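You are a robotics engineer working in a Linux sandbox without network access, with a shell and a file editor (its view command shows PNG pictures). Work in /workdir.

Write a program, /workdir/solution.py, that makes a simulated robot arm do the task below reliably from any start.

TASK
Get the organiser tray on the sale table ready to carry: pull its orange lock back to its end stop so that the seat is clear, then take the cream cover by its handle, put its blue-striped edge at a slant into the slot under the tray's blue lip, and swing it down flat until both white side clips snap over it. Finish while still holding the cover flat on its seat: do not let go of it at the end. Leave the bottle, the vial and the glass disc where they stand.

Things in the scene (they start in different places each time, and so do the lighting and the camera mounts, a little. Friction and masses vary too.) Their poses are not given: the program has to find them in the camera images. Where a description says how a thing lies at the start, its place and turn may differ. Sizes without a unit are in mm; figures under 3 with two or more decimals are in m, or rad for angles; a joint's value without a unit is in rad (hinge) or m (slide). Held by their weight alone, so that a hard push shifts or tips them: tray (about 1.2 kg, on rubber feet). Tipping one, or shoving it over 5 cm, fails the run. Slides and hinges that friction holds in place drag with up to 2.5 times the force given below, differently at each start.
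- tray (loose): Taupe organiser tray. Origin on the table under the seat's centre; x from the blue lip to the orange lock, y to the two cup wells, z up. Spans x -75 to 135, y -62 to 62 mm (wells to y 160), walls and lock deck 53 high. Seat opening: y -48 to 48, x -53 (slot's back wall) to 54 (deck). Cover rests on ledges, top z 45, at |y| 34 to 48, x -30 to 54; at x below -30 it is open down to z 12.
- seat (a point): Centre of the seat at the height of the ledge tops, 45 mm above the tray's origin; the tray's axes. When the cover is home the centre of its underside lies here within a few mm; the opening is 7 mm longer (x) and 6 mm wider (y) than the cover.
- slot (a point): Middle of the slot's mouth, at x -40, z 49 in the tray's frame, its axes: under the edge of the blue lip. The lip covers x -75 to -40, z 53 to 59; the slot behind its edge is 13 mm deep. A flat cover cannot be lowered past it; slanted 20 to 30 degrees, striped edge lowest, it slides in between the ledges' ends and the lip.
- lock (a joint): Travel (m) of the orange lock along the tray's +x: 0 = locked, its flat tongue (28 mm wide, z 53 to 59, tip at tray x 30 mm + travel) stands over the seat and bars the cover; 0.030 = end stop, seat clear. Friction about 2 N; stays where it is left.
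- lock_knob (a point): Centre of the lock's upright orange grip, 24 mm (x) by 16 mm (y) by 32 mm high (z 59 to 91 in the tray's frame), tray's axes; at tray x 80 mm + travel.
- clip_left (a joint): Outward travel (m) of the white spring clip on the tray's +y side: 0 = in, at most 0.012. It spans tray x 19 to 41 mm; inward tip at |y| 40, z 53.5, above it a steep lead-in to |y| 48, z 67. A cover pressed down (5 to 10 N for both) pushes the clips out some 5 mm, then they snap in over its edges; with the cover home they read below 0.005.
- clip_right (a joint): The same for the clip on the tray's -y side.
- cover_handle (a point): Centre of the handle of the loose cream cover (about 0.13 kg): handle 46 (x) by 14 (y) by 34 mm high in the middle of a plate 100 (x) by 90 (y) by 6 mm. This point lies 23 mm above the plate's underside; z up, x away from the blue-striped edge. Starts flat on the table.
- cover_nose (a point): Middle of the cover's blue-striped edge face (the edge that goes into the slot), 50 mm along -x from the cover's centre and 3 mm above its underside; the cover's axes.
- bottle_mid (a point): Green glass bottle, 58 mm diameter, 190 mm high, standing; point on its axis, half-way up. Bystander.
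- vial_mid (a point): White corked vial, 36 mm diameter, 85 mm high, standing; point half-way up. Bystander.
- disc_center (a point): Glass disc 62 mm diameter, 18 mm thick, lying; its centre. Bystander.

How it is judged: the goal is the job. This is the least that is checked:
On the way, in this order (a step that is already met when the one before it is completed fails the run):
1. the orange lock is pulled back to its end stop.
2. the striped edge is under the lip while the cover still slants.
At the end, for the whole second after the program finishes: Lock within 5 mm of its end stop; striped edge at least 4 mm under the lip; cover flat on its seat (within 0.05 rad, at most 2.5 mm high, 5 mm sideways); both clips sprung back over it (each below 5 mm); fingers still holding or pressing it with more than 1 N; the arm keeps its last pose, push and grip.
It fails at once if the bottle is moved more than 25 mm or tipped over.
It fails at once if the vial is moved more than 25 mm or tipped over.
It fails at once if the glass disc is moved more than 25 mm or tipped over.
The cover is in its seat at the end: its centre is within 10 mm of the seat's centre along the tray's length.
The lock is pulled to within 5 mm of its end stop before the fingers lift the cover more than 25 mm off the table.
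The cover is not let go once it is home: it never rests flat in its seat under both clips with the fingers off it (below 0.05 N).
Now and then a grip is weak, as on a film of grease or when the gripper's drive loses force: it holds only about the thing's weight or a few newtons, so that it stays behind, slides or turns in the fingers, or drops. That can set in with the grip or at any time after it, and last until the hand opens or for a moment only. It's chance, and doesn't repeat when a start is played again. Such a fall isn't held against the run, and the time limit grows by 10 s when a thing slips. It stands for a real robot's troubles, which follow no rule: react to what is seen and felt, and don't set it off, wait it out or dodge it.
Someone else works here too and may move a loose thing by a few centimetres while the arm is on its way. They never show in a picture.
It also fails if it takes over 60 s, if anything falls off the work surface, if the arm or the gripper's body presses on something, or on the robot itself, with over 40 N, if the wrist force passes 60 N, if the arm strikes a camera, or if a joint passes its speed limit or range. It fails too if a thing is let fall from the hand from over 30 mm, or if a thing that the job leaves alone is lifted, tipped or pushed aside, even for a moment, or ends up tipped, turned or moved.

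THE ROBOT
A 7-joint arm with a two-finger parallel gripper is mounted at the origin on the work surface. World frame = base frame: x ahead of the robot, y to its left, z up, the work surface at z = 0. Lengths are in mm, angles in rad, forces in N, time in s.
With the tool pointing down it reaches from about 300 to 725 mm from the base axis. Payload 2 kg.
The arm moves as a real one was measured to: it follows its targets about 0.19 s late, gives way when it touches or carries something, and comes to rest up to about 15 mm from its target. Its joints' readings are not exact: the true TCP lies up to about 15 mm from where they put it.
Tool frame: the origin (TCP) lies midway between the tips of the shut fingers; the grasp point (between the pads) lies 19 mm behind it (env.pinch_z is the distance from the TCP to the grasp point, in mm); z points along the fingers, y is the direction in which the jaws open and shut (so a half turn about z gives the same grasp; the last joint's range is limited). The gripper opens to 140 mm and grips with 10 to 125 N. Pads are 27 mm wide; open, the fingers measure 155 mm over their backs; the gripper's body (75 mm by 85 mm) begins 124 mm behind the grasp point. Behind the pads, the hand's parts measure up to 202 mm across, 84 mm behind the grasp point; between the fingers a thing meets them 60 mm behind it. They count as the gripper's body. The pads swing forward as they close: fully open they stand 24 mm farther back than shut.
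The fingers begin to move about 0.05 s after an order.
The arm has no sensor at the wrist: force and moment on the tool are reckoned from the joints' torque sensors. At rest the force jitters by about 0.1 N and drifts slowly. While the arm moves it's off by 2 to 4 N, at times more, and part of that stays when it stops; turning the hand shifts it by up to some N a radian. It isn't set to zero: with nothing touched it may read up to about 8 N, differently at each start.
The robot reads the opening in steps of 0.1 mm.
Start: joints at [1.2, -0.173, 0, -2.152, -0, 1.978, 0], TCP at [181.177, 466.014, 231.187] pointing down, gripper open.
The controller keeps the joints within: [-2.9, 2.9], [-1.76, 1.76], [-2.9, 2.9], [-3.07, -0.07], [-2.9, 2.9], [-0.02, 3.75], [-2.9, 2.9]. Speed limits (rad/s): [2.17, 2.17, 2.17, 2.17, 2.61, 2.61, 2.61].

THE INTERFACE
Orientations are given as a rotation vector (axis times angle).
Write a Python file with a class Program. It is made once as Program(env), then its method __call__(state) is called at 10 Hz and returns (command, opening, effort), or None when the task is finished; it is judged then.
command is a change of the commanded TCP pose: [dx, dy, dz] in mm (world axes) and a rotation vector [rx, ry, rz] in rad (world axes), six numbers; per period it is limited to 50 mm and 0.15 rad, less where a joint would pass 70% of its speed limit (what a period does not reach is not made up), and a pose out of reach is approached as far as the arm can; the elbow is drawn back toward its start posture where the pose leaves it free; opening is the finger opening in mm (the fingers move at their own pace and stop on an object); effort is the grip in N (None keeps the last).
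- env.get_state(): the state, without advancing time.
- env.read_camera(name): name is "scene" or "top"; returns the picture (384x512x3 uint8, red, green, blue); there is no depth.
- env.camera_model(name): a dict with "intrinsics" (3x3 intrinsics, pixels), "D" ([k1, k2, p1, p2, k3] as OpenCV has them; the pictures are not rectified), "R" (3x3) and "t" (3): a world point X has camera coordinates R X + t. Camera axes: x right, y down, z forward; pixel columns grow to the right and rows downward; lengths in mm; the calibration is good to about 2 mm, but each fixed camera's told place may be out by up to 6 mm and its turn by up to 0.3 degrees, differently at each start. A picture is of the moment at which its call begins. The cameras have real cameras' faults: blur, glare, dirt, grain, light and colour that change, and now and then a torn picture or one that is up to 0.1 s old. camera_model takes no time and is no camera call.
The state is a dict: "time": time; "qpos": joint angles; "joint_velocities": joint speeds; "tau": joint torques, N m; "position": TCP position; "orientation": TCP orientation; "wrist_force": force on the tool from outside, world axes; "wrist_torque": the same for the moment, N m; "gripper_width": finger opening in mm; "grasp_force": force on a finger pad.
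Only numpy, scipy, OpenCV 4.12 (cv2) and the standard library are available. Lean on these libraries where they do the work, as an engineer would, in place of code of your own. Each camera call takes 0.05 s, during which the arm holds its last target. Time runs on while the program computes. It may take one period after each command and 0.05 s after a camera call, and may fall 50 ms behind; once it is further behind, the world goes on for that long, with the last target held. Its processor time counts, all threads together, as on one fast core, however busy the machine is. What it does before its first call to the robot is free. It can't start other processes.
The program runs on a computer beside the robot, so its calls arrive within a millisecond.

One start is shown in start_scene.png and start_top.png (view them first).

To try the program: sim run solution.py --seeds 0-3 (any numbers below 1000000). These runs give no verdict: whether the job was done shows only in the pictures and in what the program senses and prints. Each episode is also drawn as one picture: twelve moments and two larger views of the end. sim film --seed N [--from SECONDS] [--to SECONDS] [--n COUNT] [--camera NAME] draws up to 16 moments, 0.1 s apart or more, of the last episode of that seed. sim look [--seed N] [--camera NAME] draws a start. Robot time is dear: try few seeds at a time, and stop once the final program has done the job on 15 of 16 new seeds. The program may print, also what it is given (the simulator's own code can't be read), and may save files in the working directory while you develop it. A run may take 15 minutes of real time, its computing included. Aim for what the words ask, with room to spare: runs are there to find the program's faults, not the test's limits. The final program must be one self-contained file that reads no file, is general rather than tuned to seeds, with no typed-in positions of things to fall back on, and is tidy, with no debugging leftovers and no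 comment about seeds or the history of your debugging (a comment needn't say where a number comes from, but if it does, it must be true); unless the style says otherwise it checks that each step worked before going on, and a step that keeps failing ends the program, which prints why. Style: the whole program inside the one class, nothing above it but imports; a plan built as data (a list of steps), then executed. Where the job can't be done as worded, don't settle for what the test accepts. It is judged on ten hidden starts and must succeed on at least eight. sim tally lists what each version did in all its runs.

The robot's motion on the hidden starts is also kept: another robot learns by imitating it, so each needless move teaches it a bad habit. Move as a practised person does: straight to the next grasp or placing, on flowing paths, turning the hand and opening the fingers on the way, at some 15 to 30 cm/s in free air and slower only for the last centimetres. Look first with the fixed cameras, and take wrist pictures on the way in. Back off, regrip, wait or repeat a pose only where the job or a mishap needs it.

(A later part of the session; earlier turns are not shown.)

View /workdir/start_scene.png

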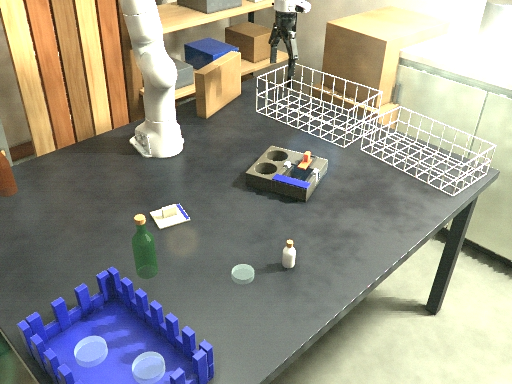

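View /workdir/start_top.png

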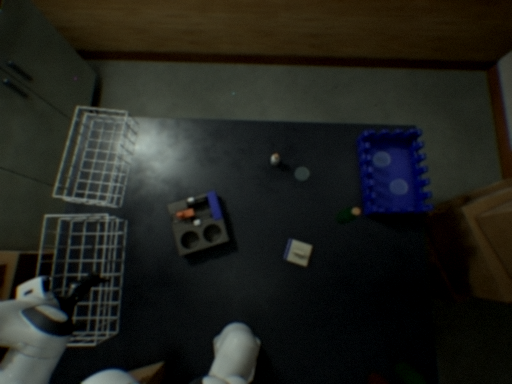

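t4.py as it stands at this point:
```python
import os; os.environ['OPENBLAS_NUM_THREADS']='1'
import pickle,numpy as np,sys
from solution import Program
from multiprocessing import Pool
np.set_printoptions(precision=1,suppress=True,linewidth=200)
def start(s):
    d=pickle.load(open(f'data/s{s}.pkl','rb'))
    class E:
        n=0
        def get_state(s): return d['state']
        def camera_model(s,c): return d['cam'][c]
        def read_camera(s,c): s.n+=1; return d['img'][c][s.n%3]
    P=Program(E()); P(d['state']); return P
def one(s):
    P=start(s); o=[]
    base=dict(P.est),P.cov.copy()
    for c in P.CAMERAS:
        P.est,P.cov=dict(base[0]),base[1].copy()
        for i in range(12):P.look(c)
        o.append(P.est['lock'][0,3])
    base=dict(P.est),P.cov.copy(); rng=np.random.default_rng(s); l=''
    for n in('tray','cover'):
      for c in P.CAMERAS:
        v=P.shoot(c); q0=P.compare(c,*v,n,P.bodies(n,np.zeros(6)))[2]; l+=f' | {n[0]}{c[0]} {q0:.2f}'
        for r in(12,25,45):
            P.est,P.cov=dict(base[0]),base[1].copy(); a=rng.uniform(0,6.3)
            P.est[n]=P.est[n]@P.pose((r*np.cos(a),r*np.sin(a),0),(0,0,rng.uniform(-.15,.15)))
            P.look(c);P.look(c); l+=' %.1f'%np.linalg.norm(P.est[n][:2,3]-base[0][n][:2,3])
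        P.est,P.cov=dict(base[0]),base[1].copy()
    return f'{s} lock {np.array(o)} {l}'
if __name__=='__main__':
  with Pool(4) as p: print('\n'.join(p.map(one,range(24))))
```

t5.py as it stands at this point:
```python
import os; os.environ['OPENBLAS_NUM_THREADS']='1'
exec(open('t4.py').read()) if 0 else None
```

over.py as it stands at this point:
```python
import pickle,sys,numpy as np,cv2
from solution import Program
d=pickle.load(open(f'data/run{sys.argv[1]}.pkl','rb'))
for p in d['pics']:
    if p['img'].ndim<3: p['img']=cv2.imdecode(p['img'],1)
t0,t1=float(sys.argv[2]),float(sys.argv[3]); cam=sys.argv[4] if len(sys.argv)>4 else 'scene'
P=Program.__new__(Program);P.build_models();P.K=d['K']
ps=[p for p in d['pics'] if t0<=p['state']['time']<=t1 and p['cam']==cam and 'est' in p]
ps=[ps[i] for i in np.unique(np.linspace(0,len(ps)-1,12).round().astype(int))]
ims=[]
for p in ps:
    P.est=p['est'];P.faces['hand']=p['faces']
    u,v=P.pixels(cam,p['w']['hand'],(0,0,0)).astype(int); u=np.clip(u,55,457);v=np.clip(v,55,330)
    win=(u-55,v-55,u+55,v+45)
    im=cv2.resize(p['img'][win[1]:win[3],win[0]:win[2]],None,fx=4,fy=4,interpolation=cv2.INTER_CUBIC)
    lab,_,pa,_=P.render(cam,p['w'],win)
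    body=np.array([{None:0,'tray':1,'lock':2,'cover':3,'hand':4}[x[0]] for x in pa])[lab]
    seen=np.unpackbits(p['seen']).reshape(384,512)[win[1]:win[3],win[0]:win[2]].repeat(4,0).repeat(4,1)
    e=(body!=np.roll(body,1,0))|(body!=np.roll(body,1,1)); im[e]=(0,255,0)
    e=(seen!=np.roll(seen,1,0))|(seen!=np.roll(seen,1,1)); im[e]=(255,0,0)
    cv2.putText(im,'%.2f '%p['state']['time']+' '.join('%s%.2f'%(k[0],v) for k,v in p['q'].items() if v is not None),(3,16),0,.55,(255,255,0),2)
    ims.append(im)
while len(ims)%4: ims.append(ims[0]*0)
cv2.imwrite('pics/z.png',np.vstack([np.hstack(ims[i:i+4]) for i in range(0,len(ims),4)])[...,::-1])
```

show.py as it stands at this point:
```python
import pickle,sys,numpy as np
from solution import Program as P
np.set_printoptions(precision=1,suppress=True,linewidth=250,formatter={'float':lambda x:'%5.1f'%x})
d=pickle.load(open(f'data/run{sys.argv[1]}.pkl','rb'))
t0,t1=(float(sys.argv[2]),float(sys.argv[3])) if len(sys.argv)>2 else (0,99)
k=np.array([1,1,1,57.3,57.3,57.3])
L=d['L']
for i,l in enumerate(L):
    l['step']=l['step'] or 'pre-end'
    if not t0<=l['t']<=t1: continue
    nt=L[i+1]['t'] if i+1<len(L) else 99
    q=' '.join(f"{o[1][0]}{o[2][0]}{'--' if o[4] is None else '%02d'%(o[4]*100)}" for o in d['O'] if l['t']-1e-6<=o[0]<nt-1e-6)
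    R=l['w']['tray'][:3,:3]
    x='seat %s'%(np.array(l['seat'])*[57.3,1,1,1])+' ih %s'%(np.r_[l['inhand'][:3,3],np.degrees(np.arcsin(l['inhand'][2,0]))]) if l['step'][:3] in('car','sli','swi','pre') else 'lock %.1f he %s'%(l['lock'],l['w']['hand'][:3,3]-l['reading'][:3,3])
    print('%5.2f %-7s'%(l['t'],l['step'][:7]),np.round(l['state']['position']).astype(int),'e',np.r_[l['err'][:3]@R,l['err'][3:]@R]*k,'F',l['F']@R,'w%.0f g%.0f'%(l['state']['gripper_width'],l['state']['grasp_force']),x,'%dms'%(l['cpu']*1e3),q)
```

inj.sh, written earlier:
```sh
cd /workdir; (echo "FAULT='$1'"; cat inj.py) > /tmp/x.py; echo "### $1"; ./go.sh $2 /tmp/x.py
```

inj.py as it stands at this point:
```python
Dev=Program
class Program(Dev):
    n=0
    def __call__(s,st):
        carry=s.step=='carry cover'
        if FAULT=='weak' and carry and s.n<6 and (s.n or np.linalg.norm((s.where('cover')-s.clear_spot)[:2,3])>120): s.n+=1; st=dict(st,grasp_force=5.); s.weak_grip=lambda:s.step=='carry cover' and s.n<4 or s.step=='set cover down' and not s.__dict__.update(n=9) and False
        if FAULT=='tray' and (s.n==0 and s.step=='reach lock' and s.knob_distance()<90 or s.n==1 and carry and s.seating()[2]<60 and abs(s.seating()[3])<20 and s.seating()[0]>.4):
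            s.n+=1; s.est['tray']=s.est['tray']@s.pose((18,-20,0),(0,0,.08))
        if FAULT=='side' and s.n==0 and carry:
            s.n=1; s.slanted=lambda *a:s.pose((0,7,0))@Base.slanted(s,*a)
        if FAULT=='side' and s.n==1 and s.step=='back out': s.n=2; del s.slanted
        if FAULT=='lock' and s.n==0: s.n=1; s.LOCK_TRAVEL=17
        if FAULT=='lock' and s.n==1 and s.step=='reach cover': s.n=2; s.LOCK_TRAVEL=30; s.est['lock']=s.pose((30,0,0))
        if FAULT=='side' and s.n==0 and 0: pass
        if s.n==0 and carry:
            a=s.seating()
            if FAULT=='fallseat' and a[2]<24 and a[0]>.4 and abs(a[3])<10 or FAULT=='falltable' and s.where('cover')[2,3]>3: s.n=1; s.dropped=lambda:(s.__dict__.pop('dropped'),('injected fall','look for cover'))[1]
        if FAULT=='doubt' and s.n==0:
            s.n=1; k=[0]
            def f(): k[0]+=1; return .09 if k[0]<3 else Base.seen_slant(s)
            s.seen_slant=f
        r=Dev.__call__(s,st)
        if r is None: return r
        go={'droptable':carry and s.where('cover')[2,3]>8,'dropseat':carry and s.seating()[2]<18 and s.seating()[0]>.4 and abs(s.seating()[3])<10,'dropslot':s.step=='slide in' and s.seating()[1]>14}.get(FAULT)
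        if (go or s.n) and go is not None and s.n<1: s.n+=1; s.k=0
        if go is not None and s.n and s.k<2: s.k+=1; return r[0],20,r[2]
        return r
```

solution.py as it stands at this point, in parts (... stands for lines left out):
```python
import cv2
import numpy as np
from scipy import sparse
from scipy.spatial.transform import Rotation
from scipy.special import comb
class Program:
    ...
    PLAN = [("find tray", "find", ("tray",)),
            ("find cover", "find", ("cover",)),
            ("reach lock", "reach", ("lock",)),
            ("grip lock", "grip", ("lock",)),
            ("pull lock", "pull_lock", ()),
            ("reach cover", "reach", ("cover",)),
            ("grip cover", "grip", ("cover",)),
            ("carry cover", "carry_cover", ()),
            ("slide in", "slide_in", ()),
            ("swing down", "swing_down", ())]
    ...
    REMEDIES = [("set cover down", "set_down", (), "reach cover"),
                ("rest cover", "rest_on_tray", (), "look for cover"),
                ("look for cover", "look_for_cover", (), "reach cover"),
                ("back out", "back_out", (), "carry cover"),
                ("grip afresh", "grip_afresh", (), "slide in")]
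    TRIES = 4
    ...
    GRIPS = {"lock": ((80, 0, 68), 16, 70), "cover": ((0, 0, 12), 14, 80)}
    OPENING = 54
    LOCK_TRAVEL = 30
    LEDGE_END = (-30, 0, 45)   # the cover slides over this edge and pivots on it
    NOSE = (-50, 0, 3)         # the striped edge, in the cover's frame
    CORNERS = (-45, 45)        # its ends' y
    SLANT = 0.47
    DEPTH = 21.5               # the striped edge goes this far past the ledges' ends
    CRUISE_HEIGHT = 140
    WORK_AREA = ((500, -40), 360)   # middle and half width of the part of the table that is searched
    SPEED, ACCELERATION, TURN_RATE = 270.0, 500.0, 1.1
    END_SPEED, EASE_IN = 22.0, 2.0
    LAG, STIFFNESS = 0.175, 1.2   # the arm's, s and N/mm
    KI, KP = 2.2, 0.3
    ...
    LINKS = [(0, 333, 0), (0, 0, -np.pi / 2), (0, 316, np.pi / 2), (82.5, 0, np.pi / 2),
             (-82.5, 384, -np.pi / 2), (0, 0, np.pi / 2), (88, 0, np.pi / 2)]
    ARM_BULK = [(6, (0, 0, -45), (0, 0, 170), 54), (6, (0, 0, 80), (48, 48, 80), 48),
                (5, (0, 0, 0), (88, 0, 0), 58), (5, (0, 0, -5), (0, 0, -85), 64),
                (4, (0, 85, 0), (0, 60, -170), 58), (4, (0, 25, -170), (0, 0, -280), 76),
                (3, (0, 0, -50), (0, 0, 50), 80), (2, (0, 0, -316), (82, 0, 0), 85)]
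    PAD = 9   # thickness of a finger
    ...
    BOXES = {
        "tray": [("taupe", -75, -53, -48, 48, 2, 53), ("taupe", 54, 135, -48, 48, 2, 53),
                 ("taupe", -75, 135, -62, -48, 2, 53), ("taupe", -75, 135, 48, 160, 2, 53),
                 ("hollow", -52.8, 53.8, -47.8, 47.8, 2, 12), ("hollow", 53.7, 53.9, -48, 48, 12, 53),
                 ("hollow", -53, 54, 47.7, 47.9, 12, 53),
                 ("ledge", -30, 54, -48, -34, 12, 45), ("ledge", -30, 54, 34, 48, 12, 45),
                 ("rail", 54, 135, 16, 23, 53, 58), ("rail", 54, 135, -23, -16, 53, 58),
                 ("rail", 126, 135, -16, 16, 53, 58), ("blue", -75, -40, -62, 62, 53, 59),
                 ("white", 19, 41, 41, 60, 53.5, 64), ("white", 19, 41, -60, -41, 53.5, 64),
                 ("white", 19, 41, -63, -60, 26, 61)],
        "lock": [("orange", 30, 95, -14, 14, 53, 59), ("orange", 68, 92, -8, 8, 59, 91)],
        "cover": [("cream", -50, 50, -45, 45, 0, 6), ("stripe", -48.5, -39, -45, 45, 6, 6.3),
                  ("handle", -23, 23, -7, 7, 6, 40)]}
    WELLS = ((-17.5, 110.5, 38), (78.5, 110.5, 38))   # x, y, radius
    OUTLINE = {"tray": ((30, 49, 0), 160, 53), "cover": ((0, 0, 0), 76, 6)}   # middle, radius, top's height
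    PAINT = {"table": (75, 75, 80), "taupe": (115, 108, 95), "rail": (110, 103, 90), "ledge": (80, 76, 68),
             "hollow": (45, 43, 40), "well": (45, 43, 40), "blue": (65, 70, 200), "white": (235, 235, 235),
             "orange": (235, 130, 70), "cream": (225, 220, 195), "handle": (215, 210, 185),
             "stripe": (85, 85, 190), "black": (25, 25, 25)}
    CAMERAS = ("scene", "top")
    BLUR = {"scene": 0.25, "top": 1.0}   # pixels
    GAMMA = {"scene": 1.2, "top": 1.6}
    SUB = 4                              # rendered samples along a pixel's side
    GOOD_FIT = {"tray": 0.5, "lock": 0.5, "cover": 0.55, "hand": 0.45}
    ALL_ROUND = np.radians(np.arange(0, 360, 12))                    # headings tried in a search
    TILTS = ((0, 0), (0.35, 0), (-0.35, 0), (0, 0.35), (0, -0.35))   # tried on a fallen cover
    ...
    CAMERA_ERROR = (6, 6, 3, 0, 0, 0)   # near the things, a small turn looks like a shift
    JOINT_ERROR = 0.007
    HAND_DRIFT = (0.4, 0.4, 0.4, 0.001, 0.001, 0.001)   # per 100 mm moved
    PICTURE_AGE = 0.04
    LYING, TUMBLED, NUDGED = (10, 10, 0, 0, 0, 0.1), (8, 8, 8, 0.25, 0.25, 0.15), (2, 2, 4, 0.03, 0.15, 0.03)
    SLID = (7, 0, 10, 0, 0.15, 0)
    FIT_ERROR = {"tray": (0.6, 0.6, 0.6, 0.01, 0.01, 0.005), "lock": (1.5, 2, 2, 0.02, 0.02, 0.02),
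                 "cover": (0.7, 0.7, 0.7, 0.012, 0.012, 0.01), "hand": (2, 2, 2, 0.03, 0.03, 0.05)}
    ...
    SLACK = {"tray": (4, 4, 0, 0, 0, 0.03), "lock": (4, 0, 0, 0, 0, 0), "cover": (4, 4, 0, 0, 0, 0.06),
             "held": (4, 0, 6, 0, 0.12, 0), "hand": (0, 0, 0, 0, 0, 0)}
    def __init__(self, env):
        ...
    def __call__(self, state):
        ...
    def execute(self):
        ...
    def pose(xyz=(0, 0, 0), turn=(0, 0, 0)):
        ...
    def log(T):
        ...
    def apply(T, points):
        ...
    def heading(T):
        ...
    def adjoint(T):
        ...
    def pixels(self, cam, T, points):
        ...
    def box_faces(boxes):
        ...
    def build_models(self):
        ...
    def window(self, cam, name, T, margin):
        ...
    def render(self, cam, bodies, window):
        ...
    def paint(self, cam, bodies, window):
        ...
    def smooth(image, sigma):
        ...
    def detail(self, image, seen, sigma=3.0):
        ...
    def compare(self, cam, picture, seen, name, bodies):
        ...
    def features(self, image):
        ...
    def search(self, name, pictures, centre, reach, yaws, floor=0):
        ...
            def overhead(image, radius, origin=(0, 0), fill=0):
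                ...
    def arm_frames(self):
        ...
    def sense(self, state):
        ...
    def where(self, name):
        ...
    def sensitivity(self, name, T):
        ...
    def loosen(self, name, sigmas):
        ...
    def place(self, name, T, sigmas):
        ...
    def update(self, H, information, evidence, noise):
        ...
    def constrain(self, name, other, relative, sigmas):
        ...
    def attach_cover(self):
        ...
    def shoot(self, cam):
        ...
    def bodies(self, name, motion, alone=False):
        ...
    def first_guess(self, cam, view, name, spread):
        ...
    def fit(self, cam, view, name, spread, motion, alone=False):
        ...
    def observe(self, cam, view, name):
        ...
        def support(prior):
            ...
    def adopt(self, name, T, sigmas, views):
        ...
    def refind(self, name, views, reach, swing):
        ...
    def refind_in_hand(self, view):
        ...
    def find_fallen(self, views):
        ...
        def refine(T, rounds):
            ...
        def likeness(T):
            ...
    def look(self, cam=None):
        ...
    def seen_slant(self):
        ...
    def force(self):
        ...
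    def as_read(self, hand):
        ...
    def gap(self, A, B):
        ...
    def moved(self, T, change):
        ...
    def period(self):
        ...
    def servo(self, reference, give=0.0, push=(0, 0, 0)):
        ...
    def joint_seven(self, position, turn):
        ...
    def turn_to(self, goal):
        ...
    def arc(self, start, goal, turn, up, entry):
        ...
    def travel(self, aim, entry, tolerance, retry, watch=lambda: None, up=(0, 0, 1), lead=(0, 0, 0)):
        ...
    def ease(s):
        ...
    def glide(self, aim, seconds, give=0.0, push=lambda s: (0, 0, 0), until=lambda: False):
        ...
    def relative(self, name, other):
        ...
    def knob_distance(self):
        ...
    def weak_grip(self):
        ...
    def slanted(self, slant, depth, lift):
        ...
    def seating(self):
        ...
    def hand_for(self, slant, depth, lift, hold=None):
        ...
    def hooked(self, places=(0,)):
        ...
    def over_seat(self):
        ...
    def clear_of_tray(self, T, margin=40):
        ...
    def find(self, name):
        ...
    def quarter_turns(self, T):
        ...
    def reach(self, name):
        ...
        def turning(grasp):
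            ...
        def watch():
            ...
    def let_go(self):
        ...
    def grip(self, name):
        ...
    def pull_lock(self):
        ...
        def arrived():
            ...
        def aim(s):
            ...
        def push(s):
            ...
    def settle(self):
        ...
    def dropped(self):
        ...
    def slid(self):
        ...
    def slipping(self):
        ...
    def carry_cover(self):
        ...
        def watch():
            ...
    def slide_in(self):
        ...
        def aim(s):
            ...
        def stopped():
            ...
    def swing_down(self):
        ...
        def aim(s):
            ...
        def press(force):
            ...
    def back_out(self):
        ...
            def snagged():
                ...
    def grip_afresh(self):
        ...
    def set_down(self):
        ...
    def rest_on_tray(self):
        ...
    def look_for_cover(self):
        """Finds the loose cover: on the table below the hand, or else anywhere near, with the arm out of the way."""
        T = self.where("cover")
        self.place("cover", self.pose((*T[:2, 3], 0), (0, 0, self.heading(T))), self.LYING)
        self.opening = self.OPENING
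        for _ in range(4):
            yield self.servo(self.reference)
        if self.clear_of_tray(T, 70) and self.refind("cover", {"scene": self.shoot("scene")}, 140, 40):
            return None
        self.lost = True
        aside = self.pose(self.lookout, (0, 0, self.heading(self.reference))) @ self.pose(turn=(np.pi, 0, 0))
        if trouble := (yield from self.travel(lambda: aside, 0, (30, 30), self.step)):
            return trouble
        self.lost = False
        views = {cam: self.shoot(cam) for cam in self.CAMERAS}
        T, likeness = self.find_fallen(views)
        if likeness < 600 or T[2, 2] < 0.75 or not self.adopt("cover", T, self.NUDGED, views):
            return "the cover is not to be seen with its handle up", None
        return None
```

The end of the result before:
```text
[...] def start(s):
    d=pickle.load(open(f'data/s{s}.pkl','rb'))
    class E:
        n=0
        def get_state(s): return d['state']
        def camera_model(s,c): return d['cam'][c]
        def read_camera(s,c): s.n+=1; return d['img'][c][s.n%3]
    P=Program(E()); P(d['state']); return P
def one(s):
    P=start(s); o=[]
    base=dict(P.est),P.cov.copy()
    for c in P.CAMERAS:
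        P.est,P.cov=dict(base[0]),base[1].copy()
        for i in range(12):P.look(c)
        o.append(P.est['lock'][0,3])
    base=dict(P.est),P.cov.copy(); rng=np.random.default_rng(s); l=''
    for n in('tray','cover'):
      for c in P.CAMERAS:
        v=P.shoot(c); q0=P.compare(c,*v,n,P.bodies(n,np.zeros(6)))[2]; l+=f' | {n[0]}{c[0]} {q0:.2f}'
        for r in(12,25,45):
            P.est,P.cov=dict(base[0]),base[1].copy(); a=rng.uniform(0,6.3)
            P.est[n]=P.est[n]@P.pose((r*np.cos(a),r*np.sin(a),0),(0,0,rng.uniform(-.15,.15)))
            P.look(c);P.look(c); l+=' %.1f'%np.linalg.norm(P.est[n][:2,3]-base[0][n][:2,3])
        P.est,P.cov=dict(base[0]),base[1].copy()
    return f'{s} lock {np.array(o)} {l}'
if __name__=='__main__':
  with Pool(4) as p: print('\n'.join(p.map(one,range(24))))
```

```bash
cd /workdir && cat > t5.py <<'E'
from t4 import *
def two(s):
    P=start(s); T0=P.where('cover'); v={c:P.shoot(c) for c in P.CAMERAS}; rng=np.random.default_rng(s)
    P.est['cover']=T0@P.pose((*rng.uniform(-70,70,2),0),(0,0,rng.uniform(-3,3)))
    T,l=P.find_fallen(v); e=P.log(np.linalg.inv(T0)@T)
    d=P.where('tray')[:3,3]-T0[:3,3]; d/=np.linalg.norm(d)
    P.est['cover']=P.pose(T0[:3,3]+d*330); T2,l2=P.find_fallen(v)
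    return f'{s} {l:.0f} {e*[1,1,1,57,57,57]} absent {l2:.0f} {np.linalg.norm((T2-T0)[:3,3]):.0f}'
with Pool(4) as p: print('\n'.join(p.map(two,range(24))))
E
python3 t5.py; bash inj.sh dropseat 16;  bash inj.sh fallseat 18; python3 summ.py 16 18
```

```text
0 1746 [-0.5 -0.2 -0.4 -0.5  0.4  0.1] absent -592 277
1 1950 [-0.5  0.   0.   0.5 -2.2  0.5] absent -361 537
2 1987 [-0.2 -0.   0.1 -0.7  1.   0.1] absent -352 436
3 1953 [ 0.6  0.8  1.4 -0.2 -0.1 -0.1] absent -251 320
4 1867 [-0.4  0.1 -0.2  2.2  0.1 -0.2] absent -384 351
5 2053 [ 0.2 -0.   0.7  2.1 -0.8 -0.5] absent -504 272
6 1866 [-0.1 -0.2 -0.2  0.2 -0.   0.2] absent -285 467
7 1785 [ 0.3  0.3  0.5 -0.4  0.1 -0.4] absent -669 334
8 1873 [-0.5  0.   1.4  0.3 -1.   0.1] absent -299 537
9 1865 [ 0.5  0.1  0.9 -0.4  0.8  0.2] absent -318 349
10 1999 [-0.3 -0.2  0.2 -0.  -0.6 -0.1] absent -829 379
11 2211 [ 0.2  0.5  0.9 -1.1  0.2 -0.1] absent -326 505
12 2186 [ 1.8 -0.2  0.7  0.8  1.5 -0.1] absent -741 547
13 1877 [ 0.2 -0.   0.9  0.5  1.4 -0.1] absent -436 319
14 1846 [ 0.1  0.2 -0.3 -0.3 -0.3  0.4] absent -479 555
15 2204 [ 0.3  0.4  0.1 -0.9  0.5 -0.2] absent -281 518
16 2039 [-0.   0.4  0.5 -0.3  0.9  0.1] absent -457 402
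17 2129 [ 0.1 -0.2  0.2  1.6 -0.  -0.1] absent -1026 482
18 1960 [ 1.6  0.6 -1.9 -0.  -0.2 -0.5] absent -463 394
19 1881 [-0.1 -0.1  0.5  1.1 -0.1  0.1] absent -346 369
20 2173 [ 0.1 -0.2  1.1 -0.6  0.1 -0.1] absent -395 562
21 1921 [ 0.3  0.1  0.3 -0.1 -0.1 -0.1] absent -1042 330
22 1657 [-0.   0.3  0.6 -0.2  0.7 -0.2] absent -493 351
23 2125 [ 0.   0.1 -0.1  0.6 -0.2  0. ] absent -502 521
### dropseat
seed 16: ran (26.47 s, 1.57 s of it while the program computed)
  peaks : {'wrist_N': 15.39, 'joint_speed': 0.47}; upsets: ['cover was moved 20 mm at 7.3 s']
    13.1 s, carry cover: the cover has slid in the grip
    Done after 25.0 s: the cover is home and held.
seed 16 drawn, picture: /workdir/pics/film_56_16.png
1 run

### fallseat
seed 18: ran (25.07 s, 1.48 s of it while the program computed)
  peaks : {'wrist_N': 15.74, 'joint_speed': 0.52}; upsets: ['cover was moved 35 mm at 7.5 s']
    12.6 s, carry cover: injected fall
    Done after 23.6 s: the cover is home and held.
seed 18 drawn, picture: /workdir/pics/film_57_18.png
1 run

== 16 griploc@4.1 pullloc@4.6 reachco@5.8 gripcov@9.3 carryco@9.7 restcov@13.1 lookfor@13.6 reachco@17.4 gripcov@21.9 slidein@22.4 swingdo@23.1 END@24.9
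  knob [ 1.7 -2.7 -0.5] -> [ 3.9 -0.2 -2.4] he [-2.9  1.3 -0.5] lock 2.5 end 30.0 later 30.3 tray moved 0.3 maxF 15.0
  inhand [-1.6 -0.  10.2] he [ 0.1  7.6 -4.1]
   slide in seat [18.9 13.9 -0.1 -0.8] F [0.2 2.1 1.7] ih [-0.6  0.   9.6] 0.2 lock 31.1
   swing down seat [24.7 21.8  2.7  3.8] F [ 3.8 -0.4 -1.1] ih [-0.4  0.   9.5] 0.4 lock 31.0
   None seat [ 0.4 22.1  0.6 -1.3] F [-1.2  2.1 11.9] ih [-0.6 -0.   9.7] 0.2 lock 30.4
   slide maxF [2.8 3.3 2.8] tray moved 0.4 q7 4.2 2.8 minq {'tray': 0.7, 'lock': 0.77, 'cover': 0.76, 'hand': 0.25}
== 18 griploc@3.9 pullloc@4.3 reachco@5.5 gripcov@9.4 carryco@9.9 lookfor@12.6 reachco@16.2 gripcov@20.4 slidein@20.8 swingdo@21.7 END@23.5
  knob [ 1.5 -0.6 -1.4] -> [ 2.   0.  -1.5] he [-0.  -4.4 -3.2] lock 3.6 end 30.0 later 29.1 tray moved 0.8 maxF 15.4
  inhand [-0.9 -0.  10.8] he [-3.9  3.  -2.7]
   slide in seat [ 8.5 13.6  2.5 -2.3] F [-0.7  1.6  4.1] ih [ 0.2 -0.  11.7] -0.1 lock 28.3
   swing down seat [26.2 22.9  1.9 -1.5] F [ 3.9  0.7 -0.2] ih [-0.8 -0.  11.9] -0.5 lock 28.1
   None seat [ 0.2 21.5  1.2 -0.1] F [-2.1  4.4 14.3] ih [-1.1 -0.  11.8] -0.5 lock 28.8
   slide maxF [2.2 2.5 4.1] tray moved 0.9 q7 3.9 2.9 minq {'tray': 0.78, 'lock': 0.82, 'cover': 0.75, 'hand': 0.31}
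```

```bash
cd /workdir && python3 - <<'E'
s=open('solution.py').read()
a='''        aside = self.pose(self.lookout, (0, 0, self.heading(self.reference))) @ self.pose(turn=(np.pi, 0, 0))
'''
b='''        heading = self.heading(self.reference) + self.joint_seven(self.lookout, 0) - self.state["qpos"][6]
        aside = self.pose(self.lookout, (0, 0, heading)) @ self.pose(turn=(np.pi, 0, 0))
'''
assert a in s; open('solution.py','w').write(s.replace(a,b))
t=open('inj.py').read()
t=t.replace("'dropslot':","'dropwall':carry and s.where('cover')[2,3]>60 and 30<np.linalg.norm(s.relative('cover','tray')[:2,3])<75,'dropswing':s.step=='swing down' and s.seating()[0]<.3,'dropslot':")
t=t.replace("return r[0],20,r[2]","return r[0],(34 if FAULT=='dropwall' else 20),r[2]")
open('inj.py','w').write(t)
E
bash inj.sh dropwall 22; bash inj.sh dropswing 23; python3 summ.py 22 23
```

```text
### dropwall
seed 22: ran (25.81 s, 1.51 s of it while the program computed)
  peaks : {'wrist_N': 21.14, 'joint_speed': 0.49}
    11.8 s, carry cover: the grip is giving way
    12.0 s, set cover down: the cover has slipped out
    19.5 s, reach cover: met something on the way down
    21.1 s, reach cover: bumped into something
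    22.8 s, reach cover: bumped into something
    24.3 s, reach cover: bumped into something
    Stopped: 'reach cover' cannot be completed.
seed 22 drawn, picture: /workdir/pics/film_58_22.png
1 run

### dropswing
seed 23: ran (18.9 s, 0.7 s of it while the program computed)
  peaks : {'wrist_N': 13.77, 'joint_speed': 0.45}; upsets: ['cover was moved 27 mm at 7.5 s']
    Done after 17.4 s: the cover is home and held.
seed 23 drawn, picture: /workdir/pics/film_59_23.png
1 run

== 22 griploc@3.8 pullloc@4.2 reachco@5.4 gripcov@8.8 carryco@9.2 setcove@11.8 lookfor@12.0 reachco@15.5
  knob [ 0.9 -2.7 -0.1] -> [ 4.2 -0.4 -2.5] he [-5.2  1.9 -2.2] lock 3.9 end 30.0 later 31.3 tray moved 0.9 maxF 15.9
  inhand [-3.8  0.  11.4] he [-3.2  3.6 -2.7]
== 23 griploc@4.0 pullloc@4.4 reachco@5.6 gripcov@9.8 carryco@10.2 slidein@14.7 swingdo@15.6 END@17.4
  knob [ 3.8 -0.7 -1.7] -> [ 4.6 -0.1 -2.4] he [-5.2  0.8 -3.9] lock 5.7 end 29.7 later 29.0 tray moved 0.2 maxF 12.6
  inhand [-2.1 -0.  10.4] he [-4.5  5.1 -4.2]
   slide in seat [27.1 -3.9  4.3  0.5] F [-0.2 -0.6  0. ] ih [-1.9 -0.1 10.1] -0.5 lock 30.5
   swing down seat [27.2 20.  -0.5 -0.7] F [2.  0.2 0.9] ih [-2.1 -0.1 10. ] -0.6 lock 31.0
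   None seat [ 0.1 22.6  1.1 -1.8] F [-3.2  3.1 12.3] ih [-2.  -0.   9.8] -0.5 lock 30.8
   slide maxF [0.8 1.3 0.9] tray moved 1.7 q7 2.4 2.4 minq {'tray': 0.73, 'lock': 0.77, 'cover': 0.73, 'hand': 0.54}
```

```bash
cd /workdir && python3 fall.py 22; cp pics/z.png pics/z2.png; python3 over.py 22 17.5 22; python3 show.py 22 18 21.5 | cut -c1-200;  python3 show.py 23 10 15.6 | cut -c1-220
```

View /workdir/pics/z2.png

View /workdir/pics/z.png

```text
22 60 15.5333
 score 935.1901 rel [-27.52 -10.98  41.62   0.56  -0.12   2.24] 0.93s
18.11 reach c [458 198 158] e [ -1.1  -0.2   1.3   0.3   0.0   0.2] F [  0.0   0.0   0.0] w54 g0 lock 31.3 he [ -3.0   2.5  -2.4] 72ms st76 sl72 sc49 sh93
18.26 reach c [482 172 146] e [  0.5   1.1   1.5   0.1  -0.1  -0.2] F [  0.0   0.0   0.0] w54 g0 lock 31.4 he [ -3.1   2.4  -2.3] 70ms st76 sl67 sc57 sh89
18.41 reach c [506 145 134] e [  0.4   0.3  -0.2   0.1  -0.1  -0.2] F [  0.0   0.0   0.0] w54 g0 lock 31.2 he [ -3.0   2.8  -2.4] 54ms tt80 tl89 tc72
18.56 reach c [525 124 118] e [  0.5   0.4   0.5   0.0   0.0  -0.1] F [  0.0   0.0   0.0] w54 g0 lock 31.1 he [ -3.2   2.7  -2.5] 68ms st76 sl75 sc54 sh91
18.71 reach c [536 109 102] e [ -0.4   1.0   2.3  -0.2   0.0  -0.1] F [  0.0   0.0   0.0] w54 g0 lock 31.1 he [ -3.1   3.1  -2.7] 65ms st77 sl51 sc55 sh85
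18.86 reach c [539  98  89] e [ -0.5  -1.0   2.3  -1.0  -0.3  -0.1] F [  0.0   0.0   0.0] w54 g0 lock 31.4 he [ -3.1   3.1  -2.7] 42ms tt78 tl90 tc75
19.01 reach c [538  91  83] e [ -0.6  -2.7  -0.1  -1.8  -0.6  -0.1] F [  0.6   0.1   0.3] w54 g0 lock 31.4 he [ -2.6   3.0  -3.3] 55ms st78 sl-- sc54 sh82
19.16 reach c [541  90  80] e [ -2.8   1.0  -4.8  -1.4  -0.5  -0.2] F [  1.0   0.5   1.1] w54 g0 lock 31.4 he [ -2.5   3.1  -3.4] 58ms st78 sl-- sc56 sh77
19.31 reach c [543  86  73] e [ -2.8   4.7  -4.9  -0.8  -0.4  -0.2] F [  1.3   0.8   0.4] w54 g0 lock 31.3 he [ -2.5   3.2  -3.4] 47ms tt69 tl82 tc66
19.46 reach c [543  86  71] e [ -4.5   6.6  -8.2  -0.4  -0.1  -0.3] F [  0.0   0.0   0.0] w54 g4 lock 31.4 he [ -2.4   3.4  -3.1] 54ms st78 sl-- sc50 sh60
19.61 reach c [543  85  70] e [ -6.2   7.6 -11.6   0.2   0.0  -0.5] F [  0.0   0.0   0.0] w54 g5 lock 31.4 he [ -2.6   3.3  -3.1] 71ms st78 sl-- sc56 sh73
19.76 reach c [543  85  71] e [ -6.5   7.8  -6.3   0.6   0.2  -0.6] F [  0.6  -0.9  -4.9] w54 g3 lock 31.4 he [ -2.6   3.4  -3.1] 42ms tt77 tl74 tc71
19.91 reach c [542  82  72] e [ -1.9   5.3   8.7   0.7   0.2  -0.3] F [ -3.1   1.0  -9.1] w54 g0 lock 31.4 he [ -2.7   3.4  -3.0] 57ms st78 sl-- sc56 sh66
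20.06 reach c [542  80  72] e [  4.9   1.7  16.8   0.7   0.1  -0.1] F [ -4.2   1.0  -8.8] w54 g0 lock 31.4 he [ -2.6   3.6  -2.8] 58ms st76 sl-- sc53 sh58
20.21 reach c [541  79  73] e [  7.0  -0.6  10.9   0.7   0.0  -0.1] F [ -4.1   0.9  -8.8] w54 g0 lock 31.4 he [ -2.6   3.6  -2.8] 46ms tt77 tl86 tc74
20.36 reach c [541  79  73] e [  5.2  -0.1   1.1   0.6  -0.0  -0.1] F [ -3.9   0.8  -8.4] w54 g0 lock 31.4 he [ -2.6   3.7  -2.7] 71ms st75 sl-- sc53 sh57
20.51 reach c [540  79  72] e [  2.6   1.5  -6.0   0.4  -0.0  -0.1] F [ -3.5  -0.5  -7.4] w54 g1 lock 31.4 he [ -2.4   3.8  -2.7] 63ms st75 sl-- sc50 sh52
20.66 reach c [540  79  72] e [  0.6   2.7 -11.1   0.3  -0.1  -0.2] F [ -3.0  -2.0  -4.7] w54 g2 lock 31.4 he [ -2.4   3.8  -2.7] 50ms tt74 tl89 tc76
20.81 reach c [540  79  72] e [ -1.0   3.9 -14.8   0.3  -0.1  -0.2] F [ -2.5  -2.5  -1.3] w54 g4 lock 31.4 he [ -2.3   4.0  -2.5] 50ms st76 sl-- sc47 sh50
20.96 reach c [540  79  71] e [ -1.8   4.6 -16.4   0.3  -0.1  -0.3] F [ -1.9  -2.4   2.4] w54 g6 lock 31.5 he [ -2.2   4.0  -2.5] 69ms st76 sl-- sc53 sh51
21.11 reach c [540  79  71] e [  0.0   0.0   0.0   0.0   0.0   0.0] F [  0.0   0.0   0.0] w54 g8 lock 31.6 he [ -2.2   4.1  -2.5] 52ms tt80 tl87 tc77
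21.26 reach c [540  78  71] e [  0.1   0.1   0.4   0.0  -0.0  -0.0] F [  0.0   0.0   0.0] w54 g8 lock 31.6 he [ -2.2   4.1  -2.4] 43ms st76 sl-- sc47 sh53
21.41 reach c [541  79  74] e [  0.1   1.3   4.8   0.3   0.1  -0.1] F [ -3.9   2.6 -15.7] w54 g0 lock 31.6 he [ -2.2   4.2  -2.4] 44ms st75 sl-- sc48 sh45
10.05 grip co [ 630 -231   14] e [ -1.5  -0.2   2.6   0.1   0.5  -0.3] F [  2.7  -1.5   1.1] w19 g1 lock 30.2 he [ -3.9   4.7  -3.7] 3ms 
10.15 grip co [ 631 -232   15] e [ -2.3   2.2   0.2   0.3   0.5  -0.2] F [  0.5   0.5  -1.2] w11 g79 lock 30.2 he [ -3.9   4.7  -3.7] 4ms 
10.25 carry c [ 631 -232   15] e [ -2.6   1.6   1.2   0.2   0.5  -0.2] F [  0.0   0.0   0.0] w11 g79 seat [ -0.0 438.6 -44.2 132.9] ih [ -2.1  -0.0  10.4   0.2] 84ms st82 sl80 sc69 sh53
10.40 carry c [ 631 -232   14] e [ -2.5   1.5   1.6   0.2   0.5  -0.1] F [  0.0   0.0   0.0] w11 g80 seat [ -0.0 438.8 -44.6 132.6] ih [ -2.1  -0.0  10.4   0.2] 3ms 
10.50 carry c [ 631 -232   15] e [ -1.8   1.7   5.4   0.3   0.3  -0.1] F [  0.0   0.0   0.0] w11 g79 seat [ -0.1 439.2 -45.0 133.6] ih [ -2.2  -0.0  10.3   0.1] 78ms st82 sl80 sc69 sh56
10.65 carry c [ 634 -235   22] e [ -0.1   5.3  12.7   0.8   0.0  -0.1] F [  0.0   0.0   0.0] w11 g79 seat [ -0.7 442.3 -41.2 131.7] ih [ -2.2  -0.0  10.3   0.1] 4ms 
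10.75 carry c [ 635 -234   35] e [  1.0   6.7  16.0   0.9  -0.1  -0.1] F [  0.0   0.0   0.0] w11 g79 seat [ -0.8 442.8 -29.1 130.0] ih [ -2.2  -0.0  10.3   0.1] 38ms tt86 tl84 tc--
10.90 carry c [ 636 -228   69] e [  1.1   8.2   9.6   0.8   0.0  -0.1] F [  0.0   0.0   0.0] w11 g79 seat [ -0.4 439.2   8.3 121.1] ih [ -2.2  -0.0  10.3   0.1] 4ms 
11.00 carry c [ 634 -220   91] e [  3.6   7.6   0.9   0.7  -0.4  -0.2] F [  0.0   0.0   0.0] w11 g79 seat [  0.3 433.4  35.5 111.3] ih [ -2.2  -0.0  10.3  -0.1] 73ms st83 sl80 sc72 sh53
11.15 carry c [ 633 -199  119] e [  7.1   7.9  -9.4   0.6  -1.0  -0.5] F [  0.0   0.0   0.0] w11 g79 seat [  1.5 416.1  71.7  88.6] ih [ -2.2  -0.0  10.3  -0.1] 4ms 
11.25 carry c [ 632 -178  130] e [  8.0   8.6 -10.6   0.6  -0.8  -0.4] F [  0.0   0.0   0.0] w11 g79 seat [  3.1 396.1  91.4  65.5] ih [ -2.3  -0.0  10.4  -0.2] 73ms st83 sl78 sc74 sh56
11.40 carry c [ 629 -134  134] e [  4.1   5.4  -4.8   0.0  -0.5  -0.7] F [  0.0   0.0   0.0] w11 g79 seat [  6.0 350.2 108.7  35.6] ih [ -2.3  -0.0  10.4  -0.2] 5ms 
11.50 carry c [ 624 -103  134] e [  0.2   0.4  -0.3  -0.8  -0.2  -0.6] F [  0.0   0.0   0.0] w11 g79 seat [  8.1 316.3 114.9  21.1] ih [ -2.3  -0.0  10.4  -0.2] 50ms tt86 tl82 tc--
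11.65 carry c [619 -57 136] e [ -3.6  -5.2   3.5  -1.4  -0.1  -0.9] F [  0.0   0.0   0.0] w11 g79 seat [ 10.8 265.5 119.4   4.5] ih [ -2.3  -0.0  10.4  -0.2] 4ms 
11.75 carry c [618 -30 139] e [ -3.8  -5.2   3.1  -1.3  -0.0  -0.6] F [  0.0   0.0   0.0] w11 g79 seat [ 12.3 235.9 121.7  -7.4] ih [ -2.1  -0.0  10.5  -0.2] 101ms st83 sl79 sc84 sh68
11.90 carry c [617   9 144] e [ -2.1  -3.6   0.6  -0.6  -0.1  -0.5] F [  0.0   0.0   0.0] w11 g79 seat [ 14.4 191.6 122.8 -21.8] ih [ -2.1  -0.0  10.5  -0.2] 4ms 
12.00 carry c [617  33 147] e [ -0.5  -2.3  -1.3  -0.2  -0.0  -0.2] F [  0.0   0.0   0.0] w11 g79 seat [ 16.0 163.0 122.1 -28.8] ih [ -2.1  -0.1  10.3  -0.2] 96ms st82 sl80 sc86 sh68
12.15 carry c [615  73 149] e [  0.5  -2.3  -2.0   0.1  -0.1  -0.3] F [  0.0   0.0   0.0] w11 g79 seat [ 18.4 117.7 115.1 -31.9] ih [ -2.1  -0.1  10.3  -0.2] 46ms tt78 tl81 tc--
12.30 carry c [613 112 148] e [ -1.4  -3.3  -1.2   0.1   0.0  -0.1] F [  0.0   0.0   0.0] w11 g79 seat [ 20.7  75.9 103.0 -29.2] ih [ -1.9  -0.1  10.3  -0.2] 80ms st80 sl78 sc85 sh82
12.45 carry c [611 149 144] e [ -1.2  -3.9  -0.2   0.1  -0.0  -0.1] F [  0.0   0.0   0.0] w11 g79 seat [ 23.1  38.0  86.6 -21.6] ih [ -1.9  -0.1  10.2  -0.2] 94ms st80 sl81 sc84 sh78
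12.60 carry c [608 177 140] e [ -0.4  -5.6  -1.2   0.2  -0.1  -0.1] F [  0.0   0.0   0.0] w11 g79 seat [ 24.8  10.9  71.4 -11.3] ih [ -1.9  -0.1  10.2  -0.2] 41ms tt89 tl-- tc--
12.75 carry c [605 196 136] e [  2.0  -6.2  -3.8   0.2  -0.1   0.0] F [  0.0   0.0   0.0] w11 g79 seat [ 26.0  -2.9  58.7  -2.6] ih [ -2.2  -0.1  10.0  -0.2] 95ms st76 sl81 sc81 sh79
12.90 carry c [605 205 127] e [  4.5  -4.9  -5.0   0.3  -0.1   0.2] F [  0.0   0.0   0.0] w11 g79 seat [ 26.6  -7.3  46.3   1.8] ih [ -2.3  -0.1  10.0  -0.2] 75ms st75 sl79 sc84 sh84
13.05 carry c [606 210 115] e [  5.6  -3.2  -2.8   0.0  -0.1   0.6] F [  0.0   0.0   0.0] w11 g79 seat [ 26.7  -6.6  33.1   2.8] ih [ -2.3  -0.1  10.0  -0.2] 34ms tt84 tl-- tc--
13.20 carry c [607 213 103] e [  5.6  -3.1   1.5  -0.3  -0.3   1.0] F [  0.4  -0.1   0.5] w11 g79 seat [ 26.6  -3.0  20.7   3.9] ih [ -2.3  -0.1   9.9  -0.2] 97ms st78 sl80 sc79 sh79
13.35 carry c [607 215  94] e [  4.5  -3.6   4.6  -0.6  -0.4   1.1] F [ -0.4  -0.4   0.3] w11 g79 seat [ 26.6  -0.7  12.5   4.6] ih [ -2.3  -0.1  10.0  -0.3] 77ms st79 sl80 sc80 sh79
13.50 carry c [609 216  93] e [  2.6  -2.6   4.1  -0.6  -0.3   0.9] F [ -1.3   0.1  -0.0] w11 g79 seat [ 26.7  -2.1  10.7   3.5] ih [ -2.3  -0.1  10.0  -0.3] 35ms tt86 tl-- tc--
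13.65 carry c [612 218  96] e [  0.6  -0.0   1.1  -0.2  -0.1   0.7] F [ -1.0  -0.2  -0.6] w11 g79 seat [ 26.9  -5.3  12.2   0.2] ih [ -2.2  -0.1  10.0  -0.3] 88ms st78 sl83 sc81 sh81
13.80 carry c [614 218  98] e [ -0.5   1.9  -1.0   0.1   0.0   0.4] F [ -1.1  -0.3  -0.8] w11 g79 seat [ 27.1  -7.2  13.2  -2.3] ih [ -2.1  -0.1  10.0  -0.4] 91ms st78 sl83 sc79 sh84
13.95 carry c [614 218  99] e [ -0.6   2.3  -1.1   0.2   0.1   0.3] F [ -1.4  -0.3  -0.8] w11 g79 seat [ 27.1  -7.5  13.3  -2.5] ih [ -2.1  -0.1  10.0  -0.4] 35ms tt90 tl-- tc--
14.10 carry c [614 219  99] e [ -0.9   2.2  -1.0   0.2   0.1   0.2] F [ -1.4  -0.3  -0.8] w11 g79 seat [ 27.1  -7.8  13.1  -2.4] ih [ -2.1  -0.1  10.0  -0.4] 103ms st78 sl84 sc79 sh81
14.25 carry c [614 219  99] e [ -1.3   1.9  -1.1   0.2   0.1   0.1] F [ -1.3  -0.4  -0.9] w11 g79 seat [ 27.1  -8.2  12.8  -2.2] ih [ -2.0  -0.1  10.0  -0.4] 87ms st78 sl84 sc80 sh82
14.40 carry c [613 220  97] e [ -1.6   1.0  -2.6   0.0   0.2   0.0] F [ -0.9  -0.3  -0.2] w11 g79 seat [ 27.1  -7.7  11.1  -1.1] ih [ -2.0  -0.1  10.0  -0.4] 37ms tt86 tl-- tc--
14.55 carry c [612 220  93] e [ -1.6  -0.3  -2.8  -0.3   0.2  -0.1] F [ -0.2  -0.7   0.3] w11 g79 seat [ 27.1  -5.9   7.4   0.4] ih [ -1.9  -0.1  10.0  -0.4] 86ms st79 sl84 sc79 sh80
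14.70 slide i [611 220  89] e [ -1.4  -0.8  -1.0  -0.4   0.1  -0.2] F [ -0.2  -0.6   0.0] w11 g79 seat [ 27.1  -3.9   4.3   0.5] ih [ -1.9  -0.1  10.1  -0.5] 92ms st79 sl86 sc80 sh80
14.85 slide i [612 219  87] e [ -1.3   0.1   0.4  -0.3   0.1  -0.1] F [  0.0  -0.7   0.2] w11 g79 seat [ 27.1  -3.0   2.9  -0.4] ih [ -1.9  -0.1  10.1  -0.5] 36ms tt87 tl-- tc--
15.00 slide i [612 219  86] e [ -2.8   0.3   0.3  -0.1   0.2  -0.1] F [ -0.2  -1.1   0.3] w11 g79 seat [ 27.2  -2.1   2.2  -1.0] ih [ -2.0  -0.1  10.0  -0.5] 70ms st78 sl84 sc76 sh75
15.15 slide i [611 217  84] e [ -4.9  -0.3  -0.2   0.0   0.2  -0.1] F [  0.4  -1.3   0.1] w11 g79 seat [ 27.2   0.9   0.8  -0.6] ih [ -2.0  -0.1  10.0  -0.5] 66ms st79 sl83 sc77 sh73
15.30 slide i [610 212  80] e [ -5.0  -0.5   0.4   0.0   0.1  -0.1] F [  0.8  -1.2   0.2] w11 g79 seat [ 27.1   7.5  -0.4  -0.0] ih [ -2.0  -0.1  10.0  -0.5] 39ms tt85 tl-- tc--
15.45 slide i [608 205  75] e [ -3.1   0.0   1.7  -0.0   0.0  -0.1] F [  0.6  -0.7   0.9] w11 g79 seat [ 27.1  15.8  -0.8  -0.1] ih [ -2.0  -0.1  10.0  -0.5] 66ms st78 sl75 sc77 sh75
15.60 swing d [607 201  74] e [ -2.5   1.0   1.5  -0.0   0.1  -0.0] F [  2.0   0.2   0.9] w11 g79 seat [ 27.2  20.0  -0.5  -0.7] ih [ -2.1  -0.1  10.0  -0.6] 72ms st76 sl78 sc77 sh77
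```

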